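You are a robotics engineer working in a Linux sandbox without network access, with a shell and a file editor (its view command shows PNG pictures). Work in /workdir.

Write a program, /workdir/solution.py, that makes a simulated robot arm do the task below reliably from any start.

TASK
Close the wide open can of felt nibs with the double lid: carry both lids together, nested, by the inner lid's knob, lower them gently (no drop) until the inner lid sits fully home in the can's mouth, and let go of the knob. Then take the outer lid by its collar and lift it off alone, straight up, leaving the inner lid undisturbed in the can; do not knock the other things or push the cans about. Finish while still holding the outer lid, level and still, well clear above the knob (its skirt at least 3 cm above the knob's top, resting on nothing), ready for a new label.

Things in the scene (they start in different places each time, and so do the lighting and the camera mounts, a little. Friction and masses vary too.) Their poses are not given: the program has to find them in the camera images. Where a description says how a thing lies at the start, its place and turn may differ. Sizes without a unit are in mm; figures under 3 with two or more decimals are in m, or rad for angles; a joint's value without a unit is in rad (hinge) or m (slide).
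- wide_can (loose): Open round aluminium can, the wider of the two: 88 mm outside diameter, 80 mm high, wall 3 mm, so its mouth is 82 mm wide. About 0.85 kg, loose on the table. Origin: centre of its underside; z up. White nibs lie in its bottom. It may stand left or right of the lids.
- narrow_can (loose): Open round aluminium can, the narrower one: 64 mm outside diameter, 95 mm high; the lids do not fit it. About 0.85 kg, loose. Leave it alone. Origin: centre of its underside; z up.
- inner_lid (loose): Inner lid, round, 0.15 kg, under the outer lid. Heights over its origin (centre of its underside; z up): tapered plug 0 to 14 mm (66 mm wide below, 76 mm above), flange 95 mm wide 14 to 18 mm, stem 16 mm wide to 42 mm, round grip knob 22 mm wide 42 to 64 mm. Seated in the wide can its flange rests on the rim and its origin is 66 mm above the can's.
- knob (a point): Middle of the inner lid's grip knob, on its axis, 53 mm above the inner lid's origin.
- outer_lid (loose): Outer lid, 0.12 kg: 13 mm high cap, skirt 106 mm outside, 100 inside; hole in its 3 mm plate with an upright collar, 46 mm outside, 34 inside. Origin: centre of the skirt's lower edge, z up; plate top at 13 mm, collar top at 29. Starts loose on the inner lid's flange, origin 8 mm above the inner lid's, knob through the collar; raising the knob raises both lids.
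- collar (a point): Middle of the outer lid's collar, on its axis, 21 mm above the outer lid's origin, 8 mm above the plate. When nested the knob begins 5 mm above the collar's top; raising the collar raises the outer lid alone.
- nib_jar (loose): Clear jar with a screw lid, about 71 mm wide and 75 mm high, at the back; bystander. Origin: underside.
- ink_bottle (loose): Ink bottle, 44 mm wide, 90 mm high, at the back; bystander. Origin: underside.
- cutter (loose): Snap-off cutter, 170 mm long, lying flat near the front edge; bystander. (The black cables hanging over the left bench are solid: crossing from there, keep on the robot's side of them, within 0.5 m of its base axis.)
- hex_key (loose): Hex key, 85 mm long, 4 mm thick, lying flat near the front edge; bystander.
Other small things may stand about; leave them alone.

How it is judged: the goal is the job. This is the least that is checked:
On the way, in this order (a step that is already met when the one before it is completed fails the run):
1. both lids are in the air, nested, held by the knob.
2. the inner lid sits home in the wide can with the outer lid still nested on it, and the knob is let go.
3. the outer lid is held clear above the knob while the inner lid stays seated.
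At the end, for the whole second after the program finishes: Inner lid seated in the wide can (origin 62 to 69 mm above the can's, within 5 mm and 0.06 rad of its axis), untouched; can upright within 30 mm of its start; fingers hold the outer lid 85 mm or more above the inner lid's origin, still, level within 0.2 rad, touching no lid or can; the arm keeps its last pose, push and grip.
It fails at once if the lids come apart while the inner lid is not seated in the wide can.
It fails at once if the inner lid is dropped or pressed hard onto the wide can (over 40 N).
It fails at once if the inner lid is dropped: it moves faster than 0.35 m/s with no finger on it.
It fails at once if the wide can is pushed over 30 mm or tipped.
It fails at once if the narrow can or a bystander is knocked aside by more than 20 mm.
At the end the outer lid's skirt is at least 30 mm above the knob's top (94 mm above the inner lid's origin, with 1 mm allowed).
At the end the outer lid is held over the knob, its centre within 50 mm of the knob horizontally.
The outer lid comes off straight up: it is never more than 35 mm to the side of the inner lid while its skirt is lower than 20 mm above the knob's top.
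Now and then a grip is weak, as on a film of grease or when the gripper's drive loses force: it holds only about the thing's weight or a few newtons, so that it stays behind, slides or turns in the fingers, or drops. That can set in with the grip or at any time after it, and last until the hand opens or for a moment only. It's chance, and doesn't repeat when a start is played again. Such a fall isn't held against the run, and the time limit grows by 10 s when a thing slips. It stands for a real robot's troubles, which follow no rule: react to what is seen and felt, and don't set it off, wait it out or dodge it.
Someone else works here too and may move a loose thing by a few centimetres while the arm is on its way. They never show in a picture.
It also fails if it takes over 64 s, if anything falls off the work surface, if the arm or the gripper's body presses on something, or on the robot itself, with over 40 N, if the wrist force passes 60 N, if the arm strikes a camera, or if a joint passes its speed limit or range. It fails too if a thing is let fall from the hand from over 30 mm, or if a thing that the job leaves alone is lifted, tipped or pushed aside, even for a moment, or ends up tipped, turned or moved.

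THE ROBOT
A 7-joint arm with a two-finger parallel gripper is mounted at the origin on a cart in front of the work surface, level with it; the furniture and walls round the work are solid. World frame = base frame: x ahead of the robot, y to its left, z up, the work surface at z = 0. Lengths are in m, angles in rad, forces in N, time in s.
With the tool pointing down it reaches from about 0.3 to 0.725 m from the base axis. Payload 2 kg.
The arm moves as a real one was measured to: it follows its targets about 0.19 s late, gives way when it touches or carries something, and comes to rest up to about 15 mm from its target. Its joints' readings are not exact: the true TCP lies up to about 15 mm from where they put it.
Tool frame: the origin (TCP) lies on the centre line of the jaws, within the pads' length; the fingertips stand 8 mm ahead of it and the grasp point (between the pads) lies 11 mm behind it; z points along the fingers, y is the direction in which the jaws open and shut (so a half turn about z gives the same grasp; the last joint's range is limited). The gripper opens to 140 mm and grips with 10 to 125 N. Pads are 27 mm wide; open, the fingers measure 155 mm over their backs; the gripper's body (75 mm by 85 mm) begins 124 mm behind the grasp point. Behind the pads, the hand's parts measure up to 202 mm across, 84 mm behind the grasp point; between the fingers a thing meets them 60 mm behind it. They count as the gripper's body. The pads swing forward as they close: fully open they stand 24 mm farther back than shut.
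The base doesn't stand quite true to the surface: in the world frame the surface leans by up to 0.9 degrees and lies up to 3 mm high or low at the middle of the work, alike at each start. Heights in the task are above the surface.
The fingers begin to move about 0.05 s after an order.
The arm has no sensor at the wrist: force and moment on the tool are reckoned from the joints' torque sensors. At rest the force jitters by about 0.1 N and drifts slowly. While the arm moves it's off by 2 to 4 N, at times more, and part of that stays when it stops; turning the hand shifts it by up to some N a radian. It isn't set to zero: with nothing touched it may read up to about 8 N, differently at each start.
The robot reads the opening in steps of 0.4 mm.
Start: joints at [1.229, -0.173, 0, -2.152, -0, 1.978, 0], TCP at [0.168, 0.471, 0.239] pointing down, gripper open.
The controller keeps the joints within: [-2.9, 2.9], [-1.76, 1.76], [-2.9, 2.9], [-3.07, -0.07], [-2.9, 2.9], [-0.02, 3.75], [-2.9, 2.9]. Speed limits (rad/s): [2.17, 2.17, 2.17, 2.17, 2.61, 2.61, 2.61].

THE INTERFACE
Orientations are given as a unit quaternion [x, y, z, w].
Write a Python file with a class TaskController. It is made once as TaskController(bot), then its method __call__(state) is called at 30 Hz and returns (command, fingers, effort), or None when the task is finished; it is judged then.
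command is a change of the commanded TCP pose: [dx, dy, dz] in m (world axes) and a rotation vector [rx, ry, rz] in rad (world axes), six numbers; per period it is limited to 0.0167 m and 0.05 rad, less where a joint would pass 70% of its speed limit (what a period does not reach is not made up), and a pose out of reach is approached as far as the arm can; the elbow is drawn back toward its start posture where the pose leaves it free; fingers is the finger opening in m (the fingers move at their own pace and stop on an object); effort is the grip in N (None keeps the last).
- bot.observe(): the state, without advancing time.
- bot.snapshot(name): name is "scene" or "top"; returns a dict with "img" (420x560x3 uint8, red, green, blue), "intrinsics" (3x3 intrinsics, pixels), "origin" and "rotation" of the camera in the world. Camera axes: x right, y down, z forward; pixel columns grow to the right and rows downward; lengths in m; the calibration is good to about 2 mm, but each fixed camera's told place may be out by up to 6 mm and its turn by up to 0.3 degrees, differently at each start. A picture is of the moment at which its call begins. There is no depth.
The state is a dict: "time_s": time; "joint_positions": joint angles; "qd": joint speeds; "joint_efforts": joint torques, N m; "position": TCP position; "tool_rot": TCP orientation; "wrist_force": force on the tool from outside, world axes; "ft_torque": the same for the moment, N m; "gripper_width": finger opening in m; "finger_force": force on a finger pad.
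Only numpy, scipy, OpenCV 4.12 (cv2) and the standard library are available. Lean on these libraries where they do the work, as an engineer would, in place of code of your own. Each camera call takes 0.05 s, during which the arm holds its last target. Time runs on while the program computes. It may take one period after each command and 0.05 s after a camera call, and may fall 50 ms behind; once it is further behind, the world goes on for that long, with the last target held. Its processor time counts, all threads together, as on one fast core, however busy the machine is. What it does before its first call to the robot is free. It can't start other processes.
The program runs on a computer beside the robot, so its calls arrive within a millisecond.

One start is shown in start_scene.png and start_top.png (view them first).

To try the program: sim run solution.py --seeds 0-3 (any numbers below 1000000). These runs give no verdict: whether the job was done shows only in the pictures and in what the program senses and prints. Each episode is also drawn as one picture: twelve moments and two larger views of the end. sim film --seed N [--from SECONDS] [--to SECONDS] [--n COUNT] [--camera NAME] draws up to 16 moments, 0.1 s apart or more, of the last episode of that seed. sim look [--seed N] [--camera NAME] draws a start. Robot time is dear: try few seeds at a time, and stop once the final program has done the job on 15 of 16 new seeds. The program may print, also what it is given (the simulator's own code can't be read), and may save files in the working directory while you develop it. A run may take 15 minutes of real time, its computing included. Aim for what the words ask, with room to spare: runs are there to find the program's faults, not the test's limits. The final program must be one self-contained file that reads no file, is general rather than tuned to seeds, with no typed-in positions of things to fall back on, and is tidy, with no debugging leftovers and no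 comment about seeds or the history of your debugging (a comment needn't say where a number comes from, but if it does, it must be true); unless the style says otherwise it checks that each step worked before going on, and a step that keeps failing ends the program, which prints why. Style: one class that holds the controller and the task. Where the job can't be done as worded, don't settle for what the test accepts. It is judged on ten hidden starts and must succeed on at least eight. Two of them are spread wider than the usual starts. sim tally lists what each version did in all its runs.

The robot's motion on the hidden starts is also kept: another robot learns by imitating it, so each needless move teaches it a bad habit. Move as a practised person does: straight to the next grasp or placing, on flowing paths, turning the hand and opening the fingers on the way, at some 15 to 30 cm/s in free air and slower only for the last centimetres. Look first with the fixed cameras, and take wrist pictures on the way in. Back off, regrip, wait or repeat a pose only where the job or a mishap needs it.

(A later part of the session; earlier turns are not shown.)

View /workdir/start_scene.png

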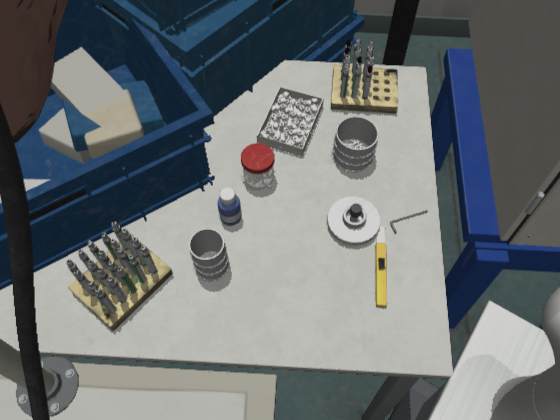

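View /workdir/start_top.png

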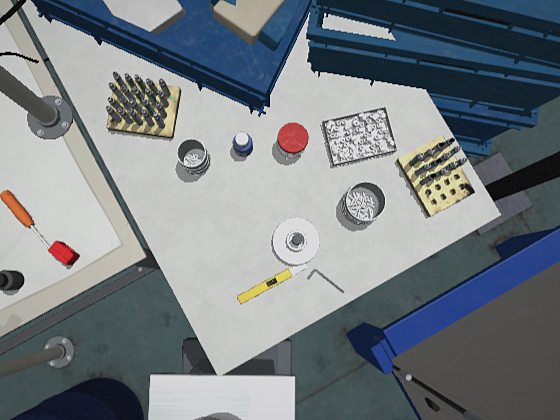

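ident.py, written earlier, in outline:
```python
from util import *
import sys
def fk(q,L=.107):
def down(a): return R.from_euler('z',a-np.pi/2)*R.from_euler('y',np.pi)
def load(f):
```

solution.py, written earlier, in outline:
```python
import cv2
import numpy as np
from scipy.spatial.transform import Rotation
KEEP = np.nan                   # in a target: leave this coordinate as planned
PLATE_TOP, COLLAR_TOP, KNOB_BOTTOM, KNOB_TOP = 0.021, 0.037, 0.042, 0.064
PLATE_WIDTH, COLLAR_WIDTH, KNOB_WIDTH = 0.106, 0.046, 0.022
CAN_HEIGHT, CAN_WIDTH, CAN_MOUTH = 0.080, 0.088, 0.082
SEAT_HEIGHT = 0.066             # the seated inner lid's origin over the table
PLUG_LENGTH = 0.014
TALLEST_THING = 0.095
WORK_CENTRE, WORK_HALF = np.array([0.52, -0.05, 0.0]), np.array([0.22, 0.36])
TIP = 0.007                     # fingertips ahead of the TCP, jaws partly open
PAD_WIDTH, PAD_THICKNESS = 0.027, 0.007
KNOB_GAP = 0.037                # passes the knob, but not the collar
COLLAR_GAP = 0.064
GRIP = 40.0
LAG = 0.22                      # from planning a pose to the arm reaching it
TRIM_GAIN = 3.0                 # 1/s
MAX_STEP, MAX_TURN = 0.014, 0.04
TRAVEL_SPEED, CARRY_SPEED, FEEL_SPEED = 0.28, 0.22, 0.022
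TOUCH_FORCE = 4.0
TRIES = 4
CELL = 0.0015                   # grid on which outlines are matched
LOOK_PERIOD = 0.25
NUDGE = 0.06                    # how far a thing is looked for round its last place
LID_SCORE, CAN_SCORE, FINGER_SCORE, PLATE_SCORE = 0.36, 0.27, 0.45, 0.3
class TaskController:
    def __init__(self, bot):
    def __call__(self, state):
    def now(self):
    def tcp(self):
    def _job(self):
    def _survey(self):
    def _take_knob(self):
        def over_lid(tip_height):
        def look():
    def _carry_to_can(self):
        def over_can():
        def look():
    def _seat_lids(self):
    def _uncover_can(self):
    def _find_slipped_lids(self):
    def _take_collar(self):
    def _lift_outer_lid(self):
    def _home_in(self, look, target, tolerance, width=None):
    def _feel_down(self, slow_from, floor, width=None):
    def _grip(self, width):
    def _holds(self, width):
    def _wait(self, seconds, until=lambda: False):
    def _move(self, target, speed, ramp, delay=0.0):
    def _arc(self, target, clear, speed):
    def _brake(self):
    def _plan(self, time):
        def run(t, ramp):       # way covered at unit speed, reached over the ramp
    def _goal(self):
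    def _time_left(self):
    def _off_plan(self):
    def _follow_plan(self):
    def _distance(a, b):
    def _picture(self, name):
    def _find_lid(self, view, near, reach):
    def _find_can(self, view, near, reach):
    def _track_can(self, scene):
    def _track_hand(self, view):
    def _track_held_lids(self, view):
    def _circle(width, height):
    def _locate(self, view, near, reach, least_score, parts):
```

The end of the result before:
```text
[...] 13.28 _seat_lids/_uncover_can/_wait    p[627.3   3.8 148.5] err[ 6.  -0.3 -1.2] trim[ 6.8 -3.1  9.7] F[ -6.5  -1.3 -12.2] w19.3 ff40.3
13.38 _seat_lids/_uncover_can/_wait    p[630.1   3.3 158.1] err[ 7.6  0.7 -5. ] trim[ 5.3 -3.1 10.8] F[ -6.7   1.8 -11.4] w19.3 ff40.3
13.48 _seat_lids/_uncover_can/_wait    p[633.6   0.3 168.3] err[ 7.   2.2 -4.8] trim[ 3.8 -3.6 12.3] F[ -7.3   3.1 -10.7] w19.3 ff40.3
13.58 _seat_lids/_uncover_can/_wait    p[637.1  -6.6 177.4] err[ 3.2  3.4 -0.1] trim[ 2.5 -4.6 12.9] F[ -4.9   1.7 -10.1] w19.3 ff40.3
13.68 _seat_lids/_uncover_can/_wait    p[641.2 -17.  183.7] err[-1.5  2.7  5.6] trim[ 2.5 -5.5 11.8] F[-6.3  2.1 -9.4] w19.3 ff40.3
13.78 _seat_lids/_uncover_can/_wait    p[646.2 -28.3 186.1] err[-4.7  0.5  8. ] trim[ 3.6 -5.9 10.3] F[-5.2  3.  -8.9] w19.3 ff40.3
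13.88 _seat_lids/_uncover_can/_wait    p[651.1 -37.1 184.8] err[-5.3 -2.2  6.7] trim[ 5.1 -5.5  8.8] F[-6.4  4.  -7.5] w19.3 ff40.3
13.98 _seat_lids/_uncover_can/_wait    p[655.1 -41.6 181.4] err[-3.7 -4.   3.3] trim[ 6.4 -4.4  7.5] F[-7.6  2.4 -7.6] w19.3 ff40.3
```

```bash
cd /workdir; cat > id2.py <<'E'
from ident import *
D=[load(f) for f in('0','m0')]
for j in range(7):
  for full in (0,1):
    best=None
    for d in(0,1,2,3):
        X=[];Y=[]
        for t,q,qd,E,J,TE,S,L in D:
            qdd=np.gradient(qd,t,axis=0); dt=np.r_[1,np.diff(t)]
            ok=np.array([i>5 and dt[i-3:i+2].max()<.04 for i in range(len(t))])&(np.abs(qd[:,j])>.012)&(np.array([s['finger_force'] for s in S])<.1)
            if j in(0,2,4,6): pass
            for i in np.where(ok)[0]:
                e=E[i-d]-(q[i]-q[i-d])
                oth=[k for k in((1,3,5) if j in(1,3,5) else(0,2,4,6)) if k!=j]
                x=[qd[i,j],qdd[i,j],np.sign(qd[i,j]),1]
                if full: x+=[e[k] for k in oth]+[qd[i,k] for k in oth]
                X.append(x);Y.append(e[j])
        X=np.array(X);Y=np.array(Y); c=np.linalg.lstsq(X,Y,rcond=None)[0]; r=np.std(X@c-Y)
        if best is None or r<best[0]: best=(r,d,c,len(Y))
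    print(j+1,full,'rms %.4f d=%d'%best[:2],best[2],best[3])
E
python3 id2.py
```

```text
1 0 rms 0.0109 d=3 [-0.057   0.0134  0.0051  0.0072] 461
1 1 rms 0.0018 d=2 [ 0.0569  0.0044  0.0036  0.0016 -0.7244  0.1166  0.2025  0.0879  0.0063 -0.0262] 461
2 0 rms 0.0097 d=3 [ 0.1506  0.002   0.0139 -0.0097] 236
2 1 rms 0.0030 d=3 [ 0.1734  0.0059  0.0047 -0.0049  0.8514  0.2897 -0.1551 -0.1089] 236
3 0 rms 0.0137 d=3 [ 0.019  -0.013   0.0184 -0.0259] 473
3 1 rms 0.0020 d=3 [ 0.075   0.0059 -0.0002  0.0016 -0.8076  0.0898  0.0758  0.108  -0.0457 -0.0105] 473
4 0 rms 0.0093 d=3 [ 0.181   0.0023  0.0094 -0.0043] 216
4 1 rms 0.0027 d=3 [ 0.1093  0.0005  0.004   0.0017  0.6799 -0.3665 -0.066   0.0481] 216
5 0 rms 0.0064 d=0 [ 0.1524 -0.0055  0.0203 -0.0031] 146
5 1 rms 0.0024 d=3 [ 0.0892 -0.0028  0.0104  0.0021  0.5462  0.828  -0.5543 -0.0685 -0.064   0.0665] 146
6 0 rms 0.0093 d=3 [ 0.0688  0.0012  0.0231 -0.0034] 203
6 1 rms 0.0019 d=3 [ 0.0635 -0.0022  0.0122  0.0023  0.7162 -0.9475 -0.048   0.0582] 203
7 0 rms 0.0057 d=3 [ 0.0885 -0.0026  0.0176 -0.0025] 356
7 1 rms 0.0012 d=2 [ 0.1287  0.0016  0.0151 -0.002   0.774   0.5713 -0.3311 -0.0723 -0.0866  0.0318] 356
```

```bash
cd /workdir; cat > id3.py <<'E'
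from ident import *
from scipy.optimize import least_squares
KQ=np.array([40,30,50,25,35,25,10.]); DQ=np.array([4,6,5,5,3,2,1.])
def frames(q):
    T=np.eye(4); o=[]
    for (a,d,al),th in zip(DH,q):
        al*=np.pi/2; ca,sa,c,s=np.cos(al),np.sin(al),np.cos(th),np.sin(th)
        T=T@np.array([[c,-s,0,a],[s*ca,c*ca,-sa,-d*sa],[s*sa,c*sa,ca,d*ca],[0,0,0,1]]); o.append(T)
    return o
MS=[4.97,.65,3.23,3.59,1.23,1.67,.74+1.1]; CM=[(0,0,-.05),(0,-.03,0),(.028,.04,-.067),(-.053,.104,.027),(-.012,.041,-.038),(.06,-.014,-.01),(0,0,.14)]; IN=[.01,.01,.03,.02,.02,.004,.006]
def mass(q):
    F=frames(q); ax=np.array([T[:3,2] for T in F]); og=np.array([T[:3,3] for T in F]); M=np.eye(7)*.1
    for i,T in enumerate(F):
        c=T[:3,:3]@CM[i]+T[:3,3]; Jv=np.cross(ax,c-og); Jv[i+1:]=0; Jw=ax.copy(); Jw[i+1:]=0
        M+=MS[i]*Jv@Jv.T+IN[i]*Jw@Jw.T
    return M
if __name__=='__main__':
  D=[]
  for f in('0','m0'):
    t,q,qd,E,J,TE,S,L=load(f); qdd=np.gradient(qd,t,axis=0); dt=np.r_[1,np.diff(t)]
    ok=np.array([i>5 and dt[i-4:i+2].max()<.04 for i in range(len(t))])&(np.array([s['finger_force'] for s in S])<.1)
    Ma=np.array([mass(a)@b for a,b in zip(q,qdd)])
    D.append((t,q,qd,E,J,Ma,ok,np.array([fk(a,0)[1][:,2] for a in q])))
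  def tau(p,d):
    t,q,qd,E,J,Ma,ok,z=d
    Jp=J.copy(); Jp[:,:3]+=np.cross(J[:,3:].transpose(0,2,1),(-p[0]*z)[:,None]).transpose(0,2,1)
    e=np.array([np.interp(t-p[1],t,(q+E)[:,i]) for i in range(7)]).T-q
    kx=np.repeat(p[2:4],3); dx=np.repeat(p[4:6],3)
    w=kx*np.einsum('nij,nj->ni',Jp,e)-dx*np.einsum('nij,nj->ni',Jp,qd)
    return KQ*e-p[6]*DQ*qd+np.einsum('nij,ni->nj',Jp,w)-p[7]*Ma
  def res(p):
    r=[]
    for d in D:
        m=d[6][:,None]&(np.abs(d[2])>.012); m[d[0]<9,0]=False; m[d[0]<9,2]=False
        r.append((tau(p,d)-p[8:15]*np.sign(d[2])-p[15:22])[m])
    return np.concatenate(r)
  p0=np.r_[.2,.05,750,15,37,2,1,1,np.ones(7),np.zeros(7)]
  for fix in([2,3],[2]):
    fr=[i for i in range(22) if i not in fix]
    def g(x): p=p0.copy(); p[fr]=x; return p
    r=least_squares(lambda x:res(g(x)),p0[fr],loss='soft_l1',f_scale=.2,x_scale='jac'); p=g(r.x); print(p,np.std(r.fun))
    if len(fix)==2: pp=p
  np.save('arm.npy',pp)
  t,q,qd=D[0][:3]; T=tau(pp,D[0]); ims=[]
  for i in range(7):
    im=np.full((170,1800,3),255,np.uint8); cv2.line(im,(0,85),(1800,85),(180,)*3)
    for y,c in((T[:,i]/3,(0,0,255)),(np.clip(qd[:,i]*5,-1,1),(255,0,0))): cv2.polylines(im,[np.c_[t/t[-1]*1800,85-y*85].astype(np.int32)],False,c,1,cv2.LINE_AA)
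    im[-1]=0; ims.append(im)
  cv2.imwrite('v.png',np.vstack(ims))
E
python3 id3.py
```

View /workdir/v.png

```text
[  0.2784   0.0587 750.      15.      96.7513   2.1843   1.1651   1.6316   0.4964   1.5912  -0.3627   0.9788   0.7061   0.651    0.4192   0.724   -1.277    0.4427   0.5293  -0.0194   0.0425  -0.0202] 0.4644177499715417
[  0.2697   0.0536 750.      22.108   97.5247   3.352    1.2032   1.7544   0.5466   1.5602  -0.4143   0.9871   0.7464   0.7312   0.5098   0.7121  -1.3159   0.4684   0.5868  -0.0469   0.0652  -0.0279] 0.4697096261178025
```

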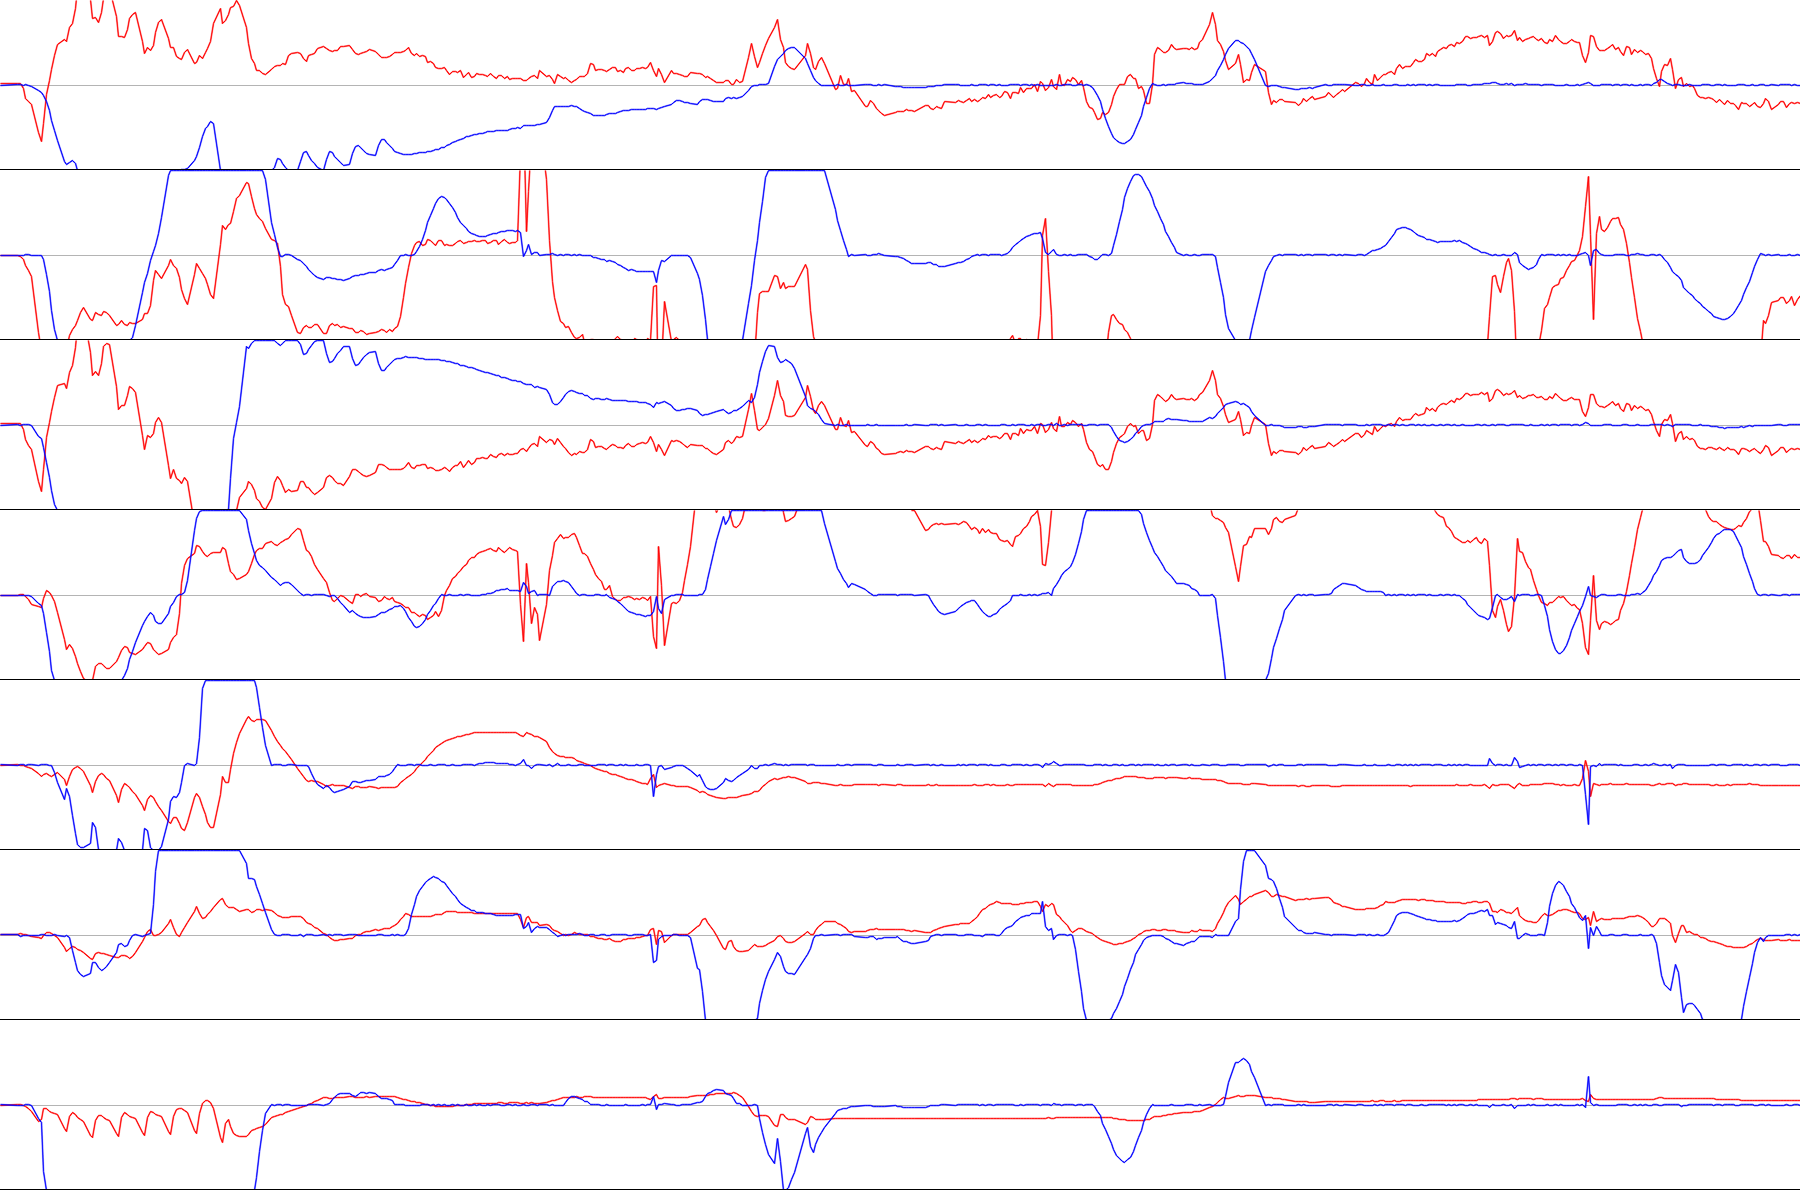

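```bash
cd /workdir; cat > armsim.py <<'E'
from id3 import *
LT=.342866; Q0=np.array([1.229,-.173,0,-2.152,0,1.978,0])
P0=dict(kx=750,kr=15,dx=97,dr=2.2,dq=1.17,m=1.5,delay=.04,f=np.array([1,1.6,.8,1,.7,.68,.42]),b=np.array([0,-1.3,0,.53,0,0,0]),back=.26)
class Arm:
    def __init__(s,q=Q0,**k):
        s.p=dict(P0,**k); s.q=q.copy(); s.v=np.zeros(7); s.qt=q.copy(); s.t=0; s.hist=[(-1,q.copy())]; s.load=0; s.fr=np.zeros(7)
        p,Rm,_=fk(q,LT); s.cp=p; s.cr=R.from_matrix(Rm)
    def command(s,c):
        s.cp=s.cp+c[:3]; s.cr=R.from_rotvec(c[3:])*s.cr
        for i in range(2):
            p,Rm,J=fk(s.qt,LT); Ji=np.linalg.pinv(J)
            s.qt=s.qt+Ji@np.r_[s.cp-p,(s.cr*R.from_matrix(Rm).inv()).as_rotvec()]+(i==0)*.02*(np.eye(7)-Ji@J)@((Q0-s.qt)*[0,1,1,1,1,1,0])
        s.hist.append((s.t,s.qt.copy()))
    def run(s,T):
        P=s.p; J=fk(s.q,LT-P['back'])[2]; Jt=fk(s.q,LT)[2]; M=mass(s.q)*P['m']
        K=np.diag(KQ)+J.T@(np.repeat([P['kx'],P['kr']],3)[:,None]*J); D=np.diag(DQ*P['dq'])+J.T@(np.repeat([P['dx'],P['dr']],3)[:,None]*J)
        n=round(T*180); h=T/n; A=np.linalg.inv(M+h*D); dA=np.diag(A)
        for _ in range(n):
            qd=next(q for t,q in reversed(s.hist) if t<=s.t-P['delay']+1e-6)
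            v=A@(M@s.v+h*(K@(qd-s.q)-P['b']-Jt[2]*s.load+s.fr))
            for it in range(3):
                for i in range(7):
                    new=min(max(s.fr[i]-v[i]/(h*dA[i]),-P['f'][i]),P['f'][i]); v+=A[:,i]*(h*(new-s.fr[i])); s.fr[i]=new
            s.v=v; s.q=s.q+h*v; s.t+=h
    def state(s):
        p,Rm,J=fk(s.q,LT); return dict(time_s=s.t,position=p,tool_rot=R.from_matrix(Rm).as_quat(),joint_positions=s.q.copy(),qd=s.v.copy(),gripper_width=.1)
def plot(rows,t,sc,w=1800,h=200):
    ims=[]
    for r in rows:
        im=np.full((h,w,3),255,np.uint8); cv2.line(im,(0,h//2),(w,h//2),(180,)*3)
        for k in range(int(t[-1])+1): cv2.line(im,(int(k/t[-1]*w),0),(int(k/t[-1]*w),h),(230,)*3)
        for y,c in zip(r,[(0,0,255),(0,150,0),(255,0,0),(0,0,0)]): cv2.polylines(im,[np.c_[t/t[-1]*w,h/2-np.clip(y/sc,-1,1)*h/2].astype(np.int32)],False,c,1,cv2.LINE_AA)
        im[-1]=0; ims.append(im)
    cv2.imwrite('v.png',np.vstack(ims))
if __name__=='__main__':
    log=pickle.load(open('runs/s0.pkl','rb'))[0]; a=Arm(np.array(log[0]['st']['joint_positions'])); prev=log[0]['lag']; out=[]
    for l,n in zip(log,log[1:]):
        d=l['cmd']-prev; prev=l['cmd']; a.load=2.65*(18<l['st']['gripper_width']*1e3<21)+1.2*(40<l['st']['gripper_width']*1e3<45)
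        dt=n['st']['time_s']-l['st']['time_s']; a.command(np.r_[d[:3],0,0,d[3]]); a.run(dt)
        out.append(np.r_[a.t,a.state()['position']-n['lag'][:3],n['st']['position']-n['lag'][:3]])
    o=np.array(out); plot([(o[:,1+i],o[:,4+i]) for i in range(3)],o[:,0],.02)
E
time python3 armsim.py
```

View /workdir/v.png

```text

real	0m2.543s
user	0m2.714s
sys	0m0.160s
```

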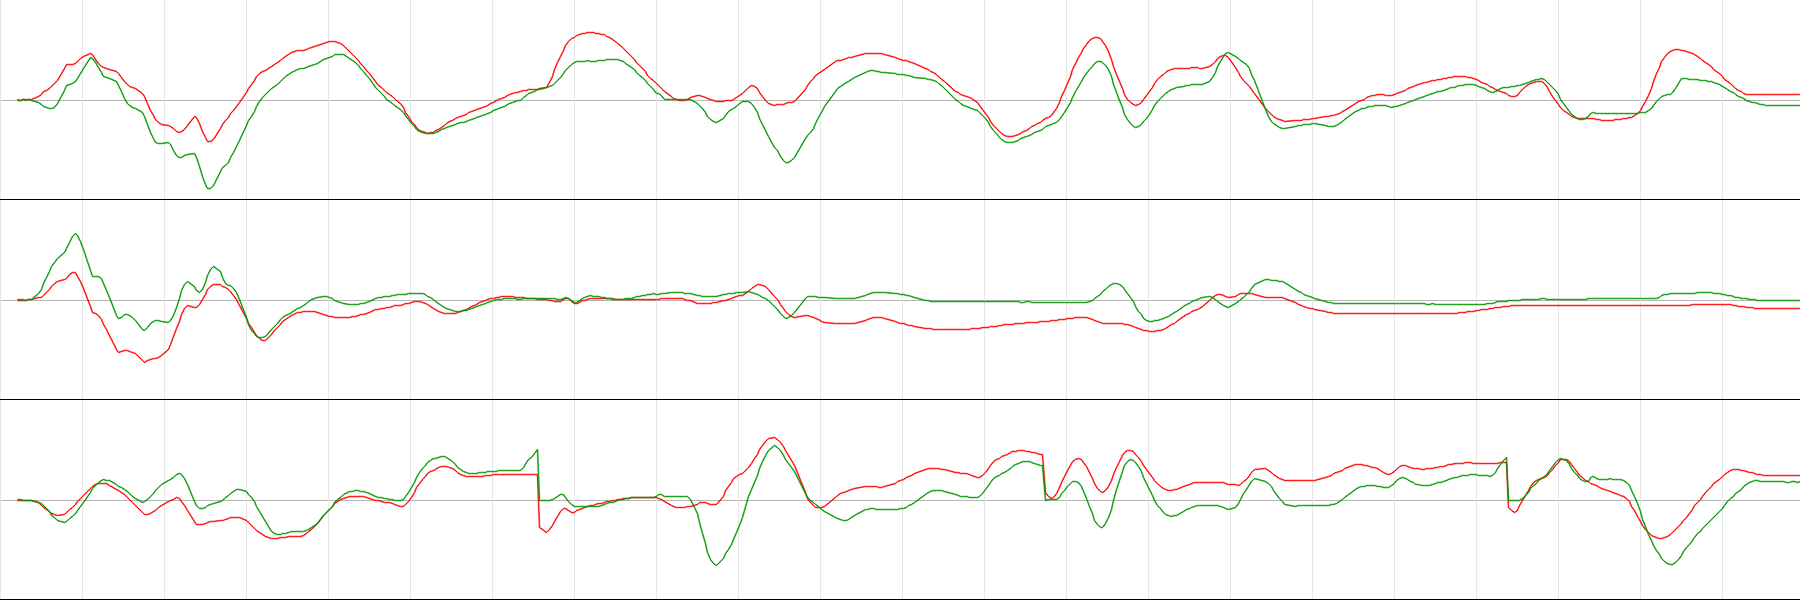

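```bash
cd /workdir; cat > fit.py <<'E'
import os; os.environ['OMP_NUM_THREADS']=os.environ['OPENBLAS_NUM_THREADS']='1'
from armsim import *
from multiprocessing import Pool
def seq(f):
    if f=='m0':
        log,_=pickle.load(open('m0.pkl','rb')); S=[l[0] for l in log]; C=[(l[1],R.from_quat(l[2])) for l in log]
    else:
        log=pickle.load(open('runs/s%s.pkl'%f,'rb'))[0]; S=[l['st'] for l in log]
        C=[(S[0]['position'],R.from_quat(S[0]['tool_rot']))]+[(l['cmd'][:3],down(l['cmd'][3])) for l in log]
    return S,[np.r_[b[0]-a[0],(b[1]*a[1].inv()).as_rotvec()] for a,b in zip(C,C[1:])]
SQ=[seq('0'),seq('m0')]
def par(x): return dict(kx=750*x[0],kr=15*x[1],dx=97*x[2],dr=2.2*x[3],dq=1.17*x[4],m=1.5*x[5],back=.26*x[6],f=P0['f']*x[7:14],b=np.array([0,-1.3*x[14],0,.53*x[15],0,x[16]-1,0]),delay=DEL)
def res(x):
    r=[]
    for S,C in SQ:
        a=Arm(np.array(S[0]['joint_positions']),**par(x))
        for s,n,c in zip(S,S[1:],C):
            a.load=2.65*(18<s['gripper_width']*1e3<21)+1.2*(40<s['gripper_width']*1e3<45)
            dt=n['time_s']-s['time_s']
            if dt>.04: a.run(dt-1/30)
            a.command(c); a.run(1/30); st=a.state()
            r.append(np.r_[st['position']-n['position'],.2*(R.from_quat(st['tool_rot'])*R.from_quat(n['tool_rot']).inv()).as_rotvec()]*1e3)
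    return np.r_[np.ravel(r),3*(x-1)]
for DEL in(.02,.05):
  with Pool(4) as pool:
    def jac(x):
        o=pool.map(res,[x]+[x+.04*e for e in np.eye(len(x))]); return (np.array(o[1:])-o[0]).T/.04
    r=least_squares(res,np.ones(17),jac,max_nfev=7,loss='soft_l1',f_scale=2)
    print(DEL,par(r.x),r.fun[:-17].reshape(-1,6).std(0),flush=True); pickle.dump(par(r.x),open('arm%d.pkl'%(DEL*100),'wb'))
E
time python3 fit.py
```

```text
0.02 {'kx': np.float64(509.55073653274405), 'kr': np.float64(15.477496682413552), 'dx': np.float64(78.12493566283626), 'dr': np.float64(2.5275195633834255), 'dq': np.float64(1.6011871207478774), 'm': np.float64(1.8748186449127346), 'back': np.float64(0.257480648151653), 'f': array([0.9524, 1.2117, 0.7526, 1.0163, 1.002 , 0.6109, 0.4456]), 'b': array([ 0.    , -1.235 ,  0.    ,  0.5623,  0.    ,  0.1664,  0.    ]), 'delay': 0.02} [1.1715 1.4476 1.6389 0.8311 0.5096 2.229 ]
0.05 {'kx': np.float64(348.1024527533628), 'kr': np.float64(17.2276502484402), 'dx': np.float64(42.45749255417275), 'dr': np.float64(3.0533927503879545), 'dq': np.float64(1.4294225901159916), 'm': np.float64(1.217030443773074), 'back': np.float64(0.21744348099452815), 'f': array([0.5829, 0.8237, 0.4497, 0.8096, 1.1258, 0.6812, 0.4722]), 'b': array([ 0.    , -0.8007,  0.    ,  0.4177,  0.    ,  0.1023,  0.    ]), 'delay': 0.05} [0.9437 0.93   1.2088 0.681  0.4456 0.3875]

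real	2m26.215s
user	6m27.151s
sys	0m0.385s
```

```bash
cd /workdir; cat > tune.py <<'E'
import os; os.environ['OMP_NUM_THREADS']=os.environ['OPENBLAS_NUM_THREADS']='1'
from armsim import *
import solution as so
from multiprocessing import Pool
PA=pickle.load(open('arm5.pkl','rb')); K_=np.nan
F=np.array([.6,.85,.45,.8,1.0,.68,.45])
class C(so.TaskController):
    def _follow_plan(s):
        G=s.G; dt,s.last_time=min(s.now-s.last_time,.1),s.now
        q=s.state['joint_positions']; J=fk(q,LT)[2]; Jf=fk(q,.107)[2]
        K=np.diag(KQ)+Jf.T@(np.repeat([400,15],3)[:,None]*Jf)
        want=s._plan(s.now-G['lag'])
        e=np.r_[want[:3]-s.tcp,(down(want[3])*R.from_quat(s.state['tool_rot']).inv()).as_rotvec()]
        t=s.now-G['lag']+G['lead']; v=(s._plan(t+.02)-s._plan(t-.02))/.04; v=np.r_[v[:3],0,0,v[3]]
        w=np.r_[1,1,1,[G['wr']]*3]
        qd=np.linalg.pinv(J)@(v+G['lam']*w*e)
        tau=G['al']*F*np.tanh(qd/G['v0'])+J[2]*s.load+G['d']*DQ*(np.linalg.pinv(J)@v)
        s.trim=s.trim+G['ki']*dt*np.clip(e[:3],-G['clip'],G['clip'])
        off=J@np.linalg.solve(K,tau)+np.r_[G['kp']*e[:3]+s.trim,0,0,0]
        s.off+=(off-s.off)*G['lp']
        p=s._plan(s.now-G['back']); step=np.r_[p[:3]+s.off[:3]-s.cp,(R.from_rotvec(s.off[3:])*down(p[3])*s.cr.inv()).as_rotvec()]
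        step/=max(1,np.linalg.norm(step[:3])/.015,np.linalg.norm(step[3:])/.045)
        s.cp=s.cp+step[:3]; s.cr=R.from_rotvec(step[3:])*s.cr; s.e=e
        return step
    def _job(s):
        s.camera=np.array([.25,.36,1]); L,Cn=s.L,s.Cn
        def w(T,wt,snap=False):
            s.wt=wt; end=s.now+T
            while s.now<end:
                if snap and s.now>s.last_look+.25: s.bot.a.run(.05); s.state=s.bot.observe(); s.last_look=s.now
                yield
        s._arc(np.r_[L,.095],.125,.28); yield from w(s._time_left()-.1,.1,1)
        s._move([K_,K_,.062,K_],.06,.25); s._move([K_,K_,.045,K_],.022,.25,.55); yield from w(s._time_left()+.2,1)
        s._move([L[0]+.002,L[1]-.002,.049,K_],.05,.15); yield from w(.4,.5); yield from w(.4,1)
        s.load=2.65; s._arc(np.r_[Cn,.143],.159,.22); yield from w(.3,.5); s.bot.a.load=2.65; yield from w(s._time_left()-.1,.15,1)
        s._move([K_,K_,.135,K_],.06,.25); s._move([K_,K_,.115,K_],.022,.25,.15); yield from w(s._time_left()+.2,2)
        s.load=s.bot.a.load=0; s._move([K_,K_,.098,K_],.08,.3); yield from w(s._time_left()+.5,1)
        s.load=s.bot.a.load=1.2; T=s._move([K_,K_,.143,K_],.05,.3); s._move([K_,K_,.206,K_],.12,.4,T-.35); yield from w(1.2,1.5); yield from w(s._time_left()+.6,.3)
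class B:
    def observe(s): return s.a.state()
CASES=[((.51,-.06),(.62,.01),1),((.6,-.1),(.5,.13),1.2),((.43,-.05),(.45,-.25),.85)]
def ep(G,case):
    b=B(); b.a=Arm(**dict(PA,f=PA['f']*case[2])); c=C(b); c.G=G; c.L,c.Cn=case[:2]; c.load=0; c.off=np.zeros(6); c.cp=b.a.cp.copy(); c.cr=b.a.cr; o=[]
    while True:
        r=c(b.observe())
        if r is None: return np.array(o)
        b.a.command(r[0]); b.a.run(1/30); o.append(np.r_[b.a.t,c.wt,c.e,r[0],c.off])
def cost(G):
    J=0
    for cs in CASES:
        o=ep(G,cs); e=o[:,2:8]*[1,1,.5,.05,.05,.02]*1e3*o[:,1:2]
        J+=np.mean(np.sum(e**2,1)**1.5)**(1/3)+.8*np.sqrt(np.mean(np.sum((np.diff(o[:,14:20],axis=0)*[1,1,1,.2,.2,.2]*1e3)**2,1)))
    return J/3
G0=dict(lag=.22,lead=.12,lam=4,wr=.5,al=.9,v0=.03,ki=1.5,clip=.004,kp=.5,lp=.5,d=.2,back=.03)
if __name__=='__main__':
    print('PI',cost(dict(G0,al=0,kp=0,ki=3,d=0,back=0)),'P',cost(dict(G0,al=0,kp=1.5,ki=3,d=0,back=0)),'ff',cost(G0),flush=True)
    ks=list(G0); mu=np.log([G0[k] for k in ks]); sd=np.full(len(ks),.45); sd[0]=.12; rng=np.random.default_rng(0)
    mk=lambda x:{k:min(v,1) if k=='lp' else v for k,v in zip(ks,np.exp(x))}
    with Pool(4) as pool:
        for it in range(10):
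            X=mu+sd*rng.normal(size=(32,len(ks))); c=np.array(pool.map(cost,[mk(x) for x in X])); el=X[np.argsort(c)[:7]]
            sd=.6*sd+.4*np.sqrt(np.mean((el-mu)**2,0)); mu=el.mean(0); print(it,c.min(),{k:round(float(v),3) for k,v in mk(mu).items()},flush=True)
    G=mk(mu); o=ep(G,CASES[0]); plot([o[:,2:5].T,o[:,5:8].T*.2,o[:,14:17].T/2,o[:,17:20].T*.2],o[:,0],.01)
E
time python3 tune.py
```

View /workdir/v.png

```text
PI 5.1030701573237245 P 5.103741032724735 ff 3.5144642806167266
0 2.693410115563193 {'lag': 0.249, 'lead': 0.111, 'lam': 5.162, 'wr': 0.323, 'al': 0.771, 'v0': 0.03, 'ki': 1.161, 'clip': 0.005, 'kp': 0.494, 'lp': 0.441, 'd': 0.162, 'back': 0.028}
1 2.589238645333523 {'lag': 0.26, 'lead': 0.145, 'lam': 5.838, 'wr': 0.33, 'al': 0.705, 'v0': 0.03, 'ki': 0.811, 'clip': 0.004, 'kp': 0.608, 'lp': 0.55, 'd': 0.169, 'back': 0.028}
2 2.4398184621892964 {'lag': 0.256, 'lead': 0.142, 'lam': 5.486, 'wr': 0.358, 'al': 0.703, 'v0': 0.027, 'ki': 0.479, 'clip': 0.004, 'kp': 0.669, 'lp': 0.448, 'd': 0.18, 'back': 0.029}
3 2.413207817792543 {'lag': 0.248, 'lead': 0.179, 'lam': 6.23, 'wr': 0.423, 'al': 0.776, 'v0': 0.025, 'ki': 0.479, 'clip': 0.003, 'kp': 0.727, 'lp': 0.433, 'd': 0.22, 'back': 0.027}
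4 2.48560866680882 {'lag': 0.247, 'lead': 0.145, 'lam': 5.247, 'wr': 0.454, 'al': 0.738, 'v0': 0.02, 'ki': 0.361, 'clip': 0.003, 'kp': 0.678, 'lp': 0.446, 'd': 0.291, 'back': 0.024}
5 2.451330838232579 {'lag': 0.244, 'lead': 0.132, 'lam': 4.326, 'wr': 0.779, 'al': 0.674, 'v0': 0.02, 'ki': 0.314, 'clip': 0.003, 'kp': 0.6, 'lp': 0.41, 'd': 0.393, 'back': 0.023}
6 2.3969488297000594 {'lag': 0.24, 'lead': 0.13, 'lam': 4.164, 'wr': 0.452, 'al': 0.758, 'v0': 0.018, 'ki': 0.298, 'clip': 0.002, 'kp': 0.624, 'lp': 0.443, 'd': 0.361, 'back': 0.019}
7 2.2500803193493577 {'lag': 0.244, 'lead': 0.125, 'lam': 5.879, 'wr': 0.311, 'al': 0.729, 'v0': 0.023, 'ki': 0.338, 'clip': 0.002, 'kp': 0.65, 'lp': 0.384, 'd': 0.311, 'back': 0.019}
8 2.2933787052510826 {'lag': 0.257, 'lead': 0.12, 'lam': 5.489, 'wr': 0.348, 'al': 0.749, 'v0': 0.028, 'ki': 0.444, 'clip': 0.002, 'kp': 0.67, 'lp': 0.345, 'd': 0.313, 'back': 0.018}
9 2.2483016262091144 {'lag': 0.252, 'lead': 0.13, 'lam': 5.06, 'wr': 0.557, 'al': 0.758, 'v0': 0.031, 'ki': 0.413, 'clip': 0.002, 'kp': 0.7, 'lp': 0.335, 'd': 0.332, 'back': 0.02}

real	4m58.592s
user	18m33.976s
sys	0m0.325s
```

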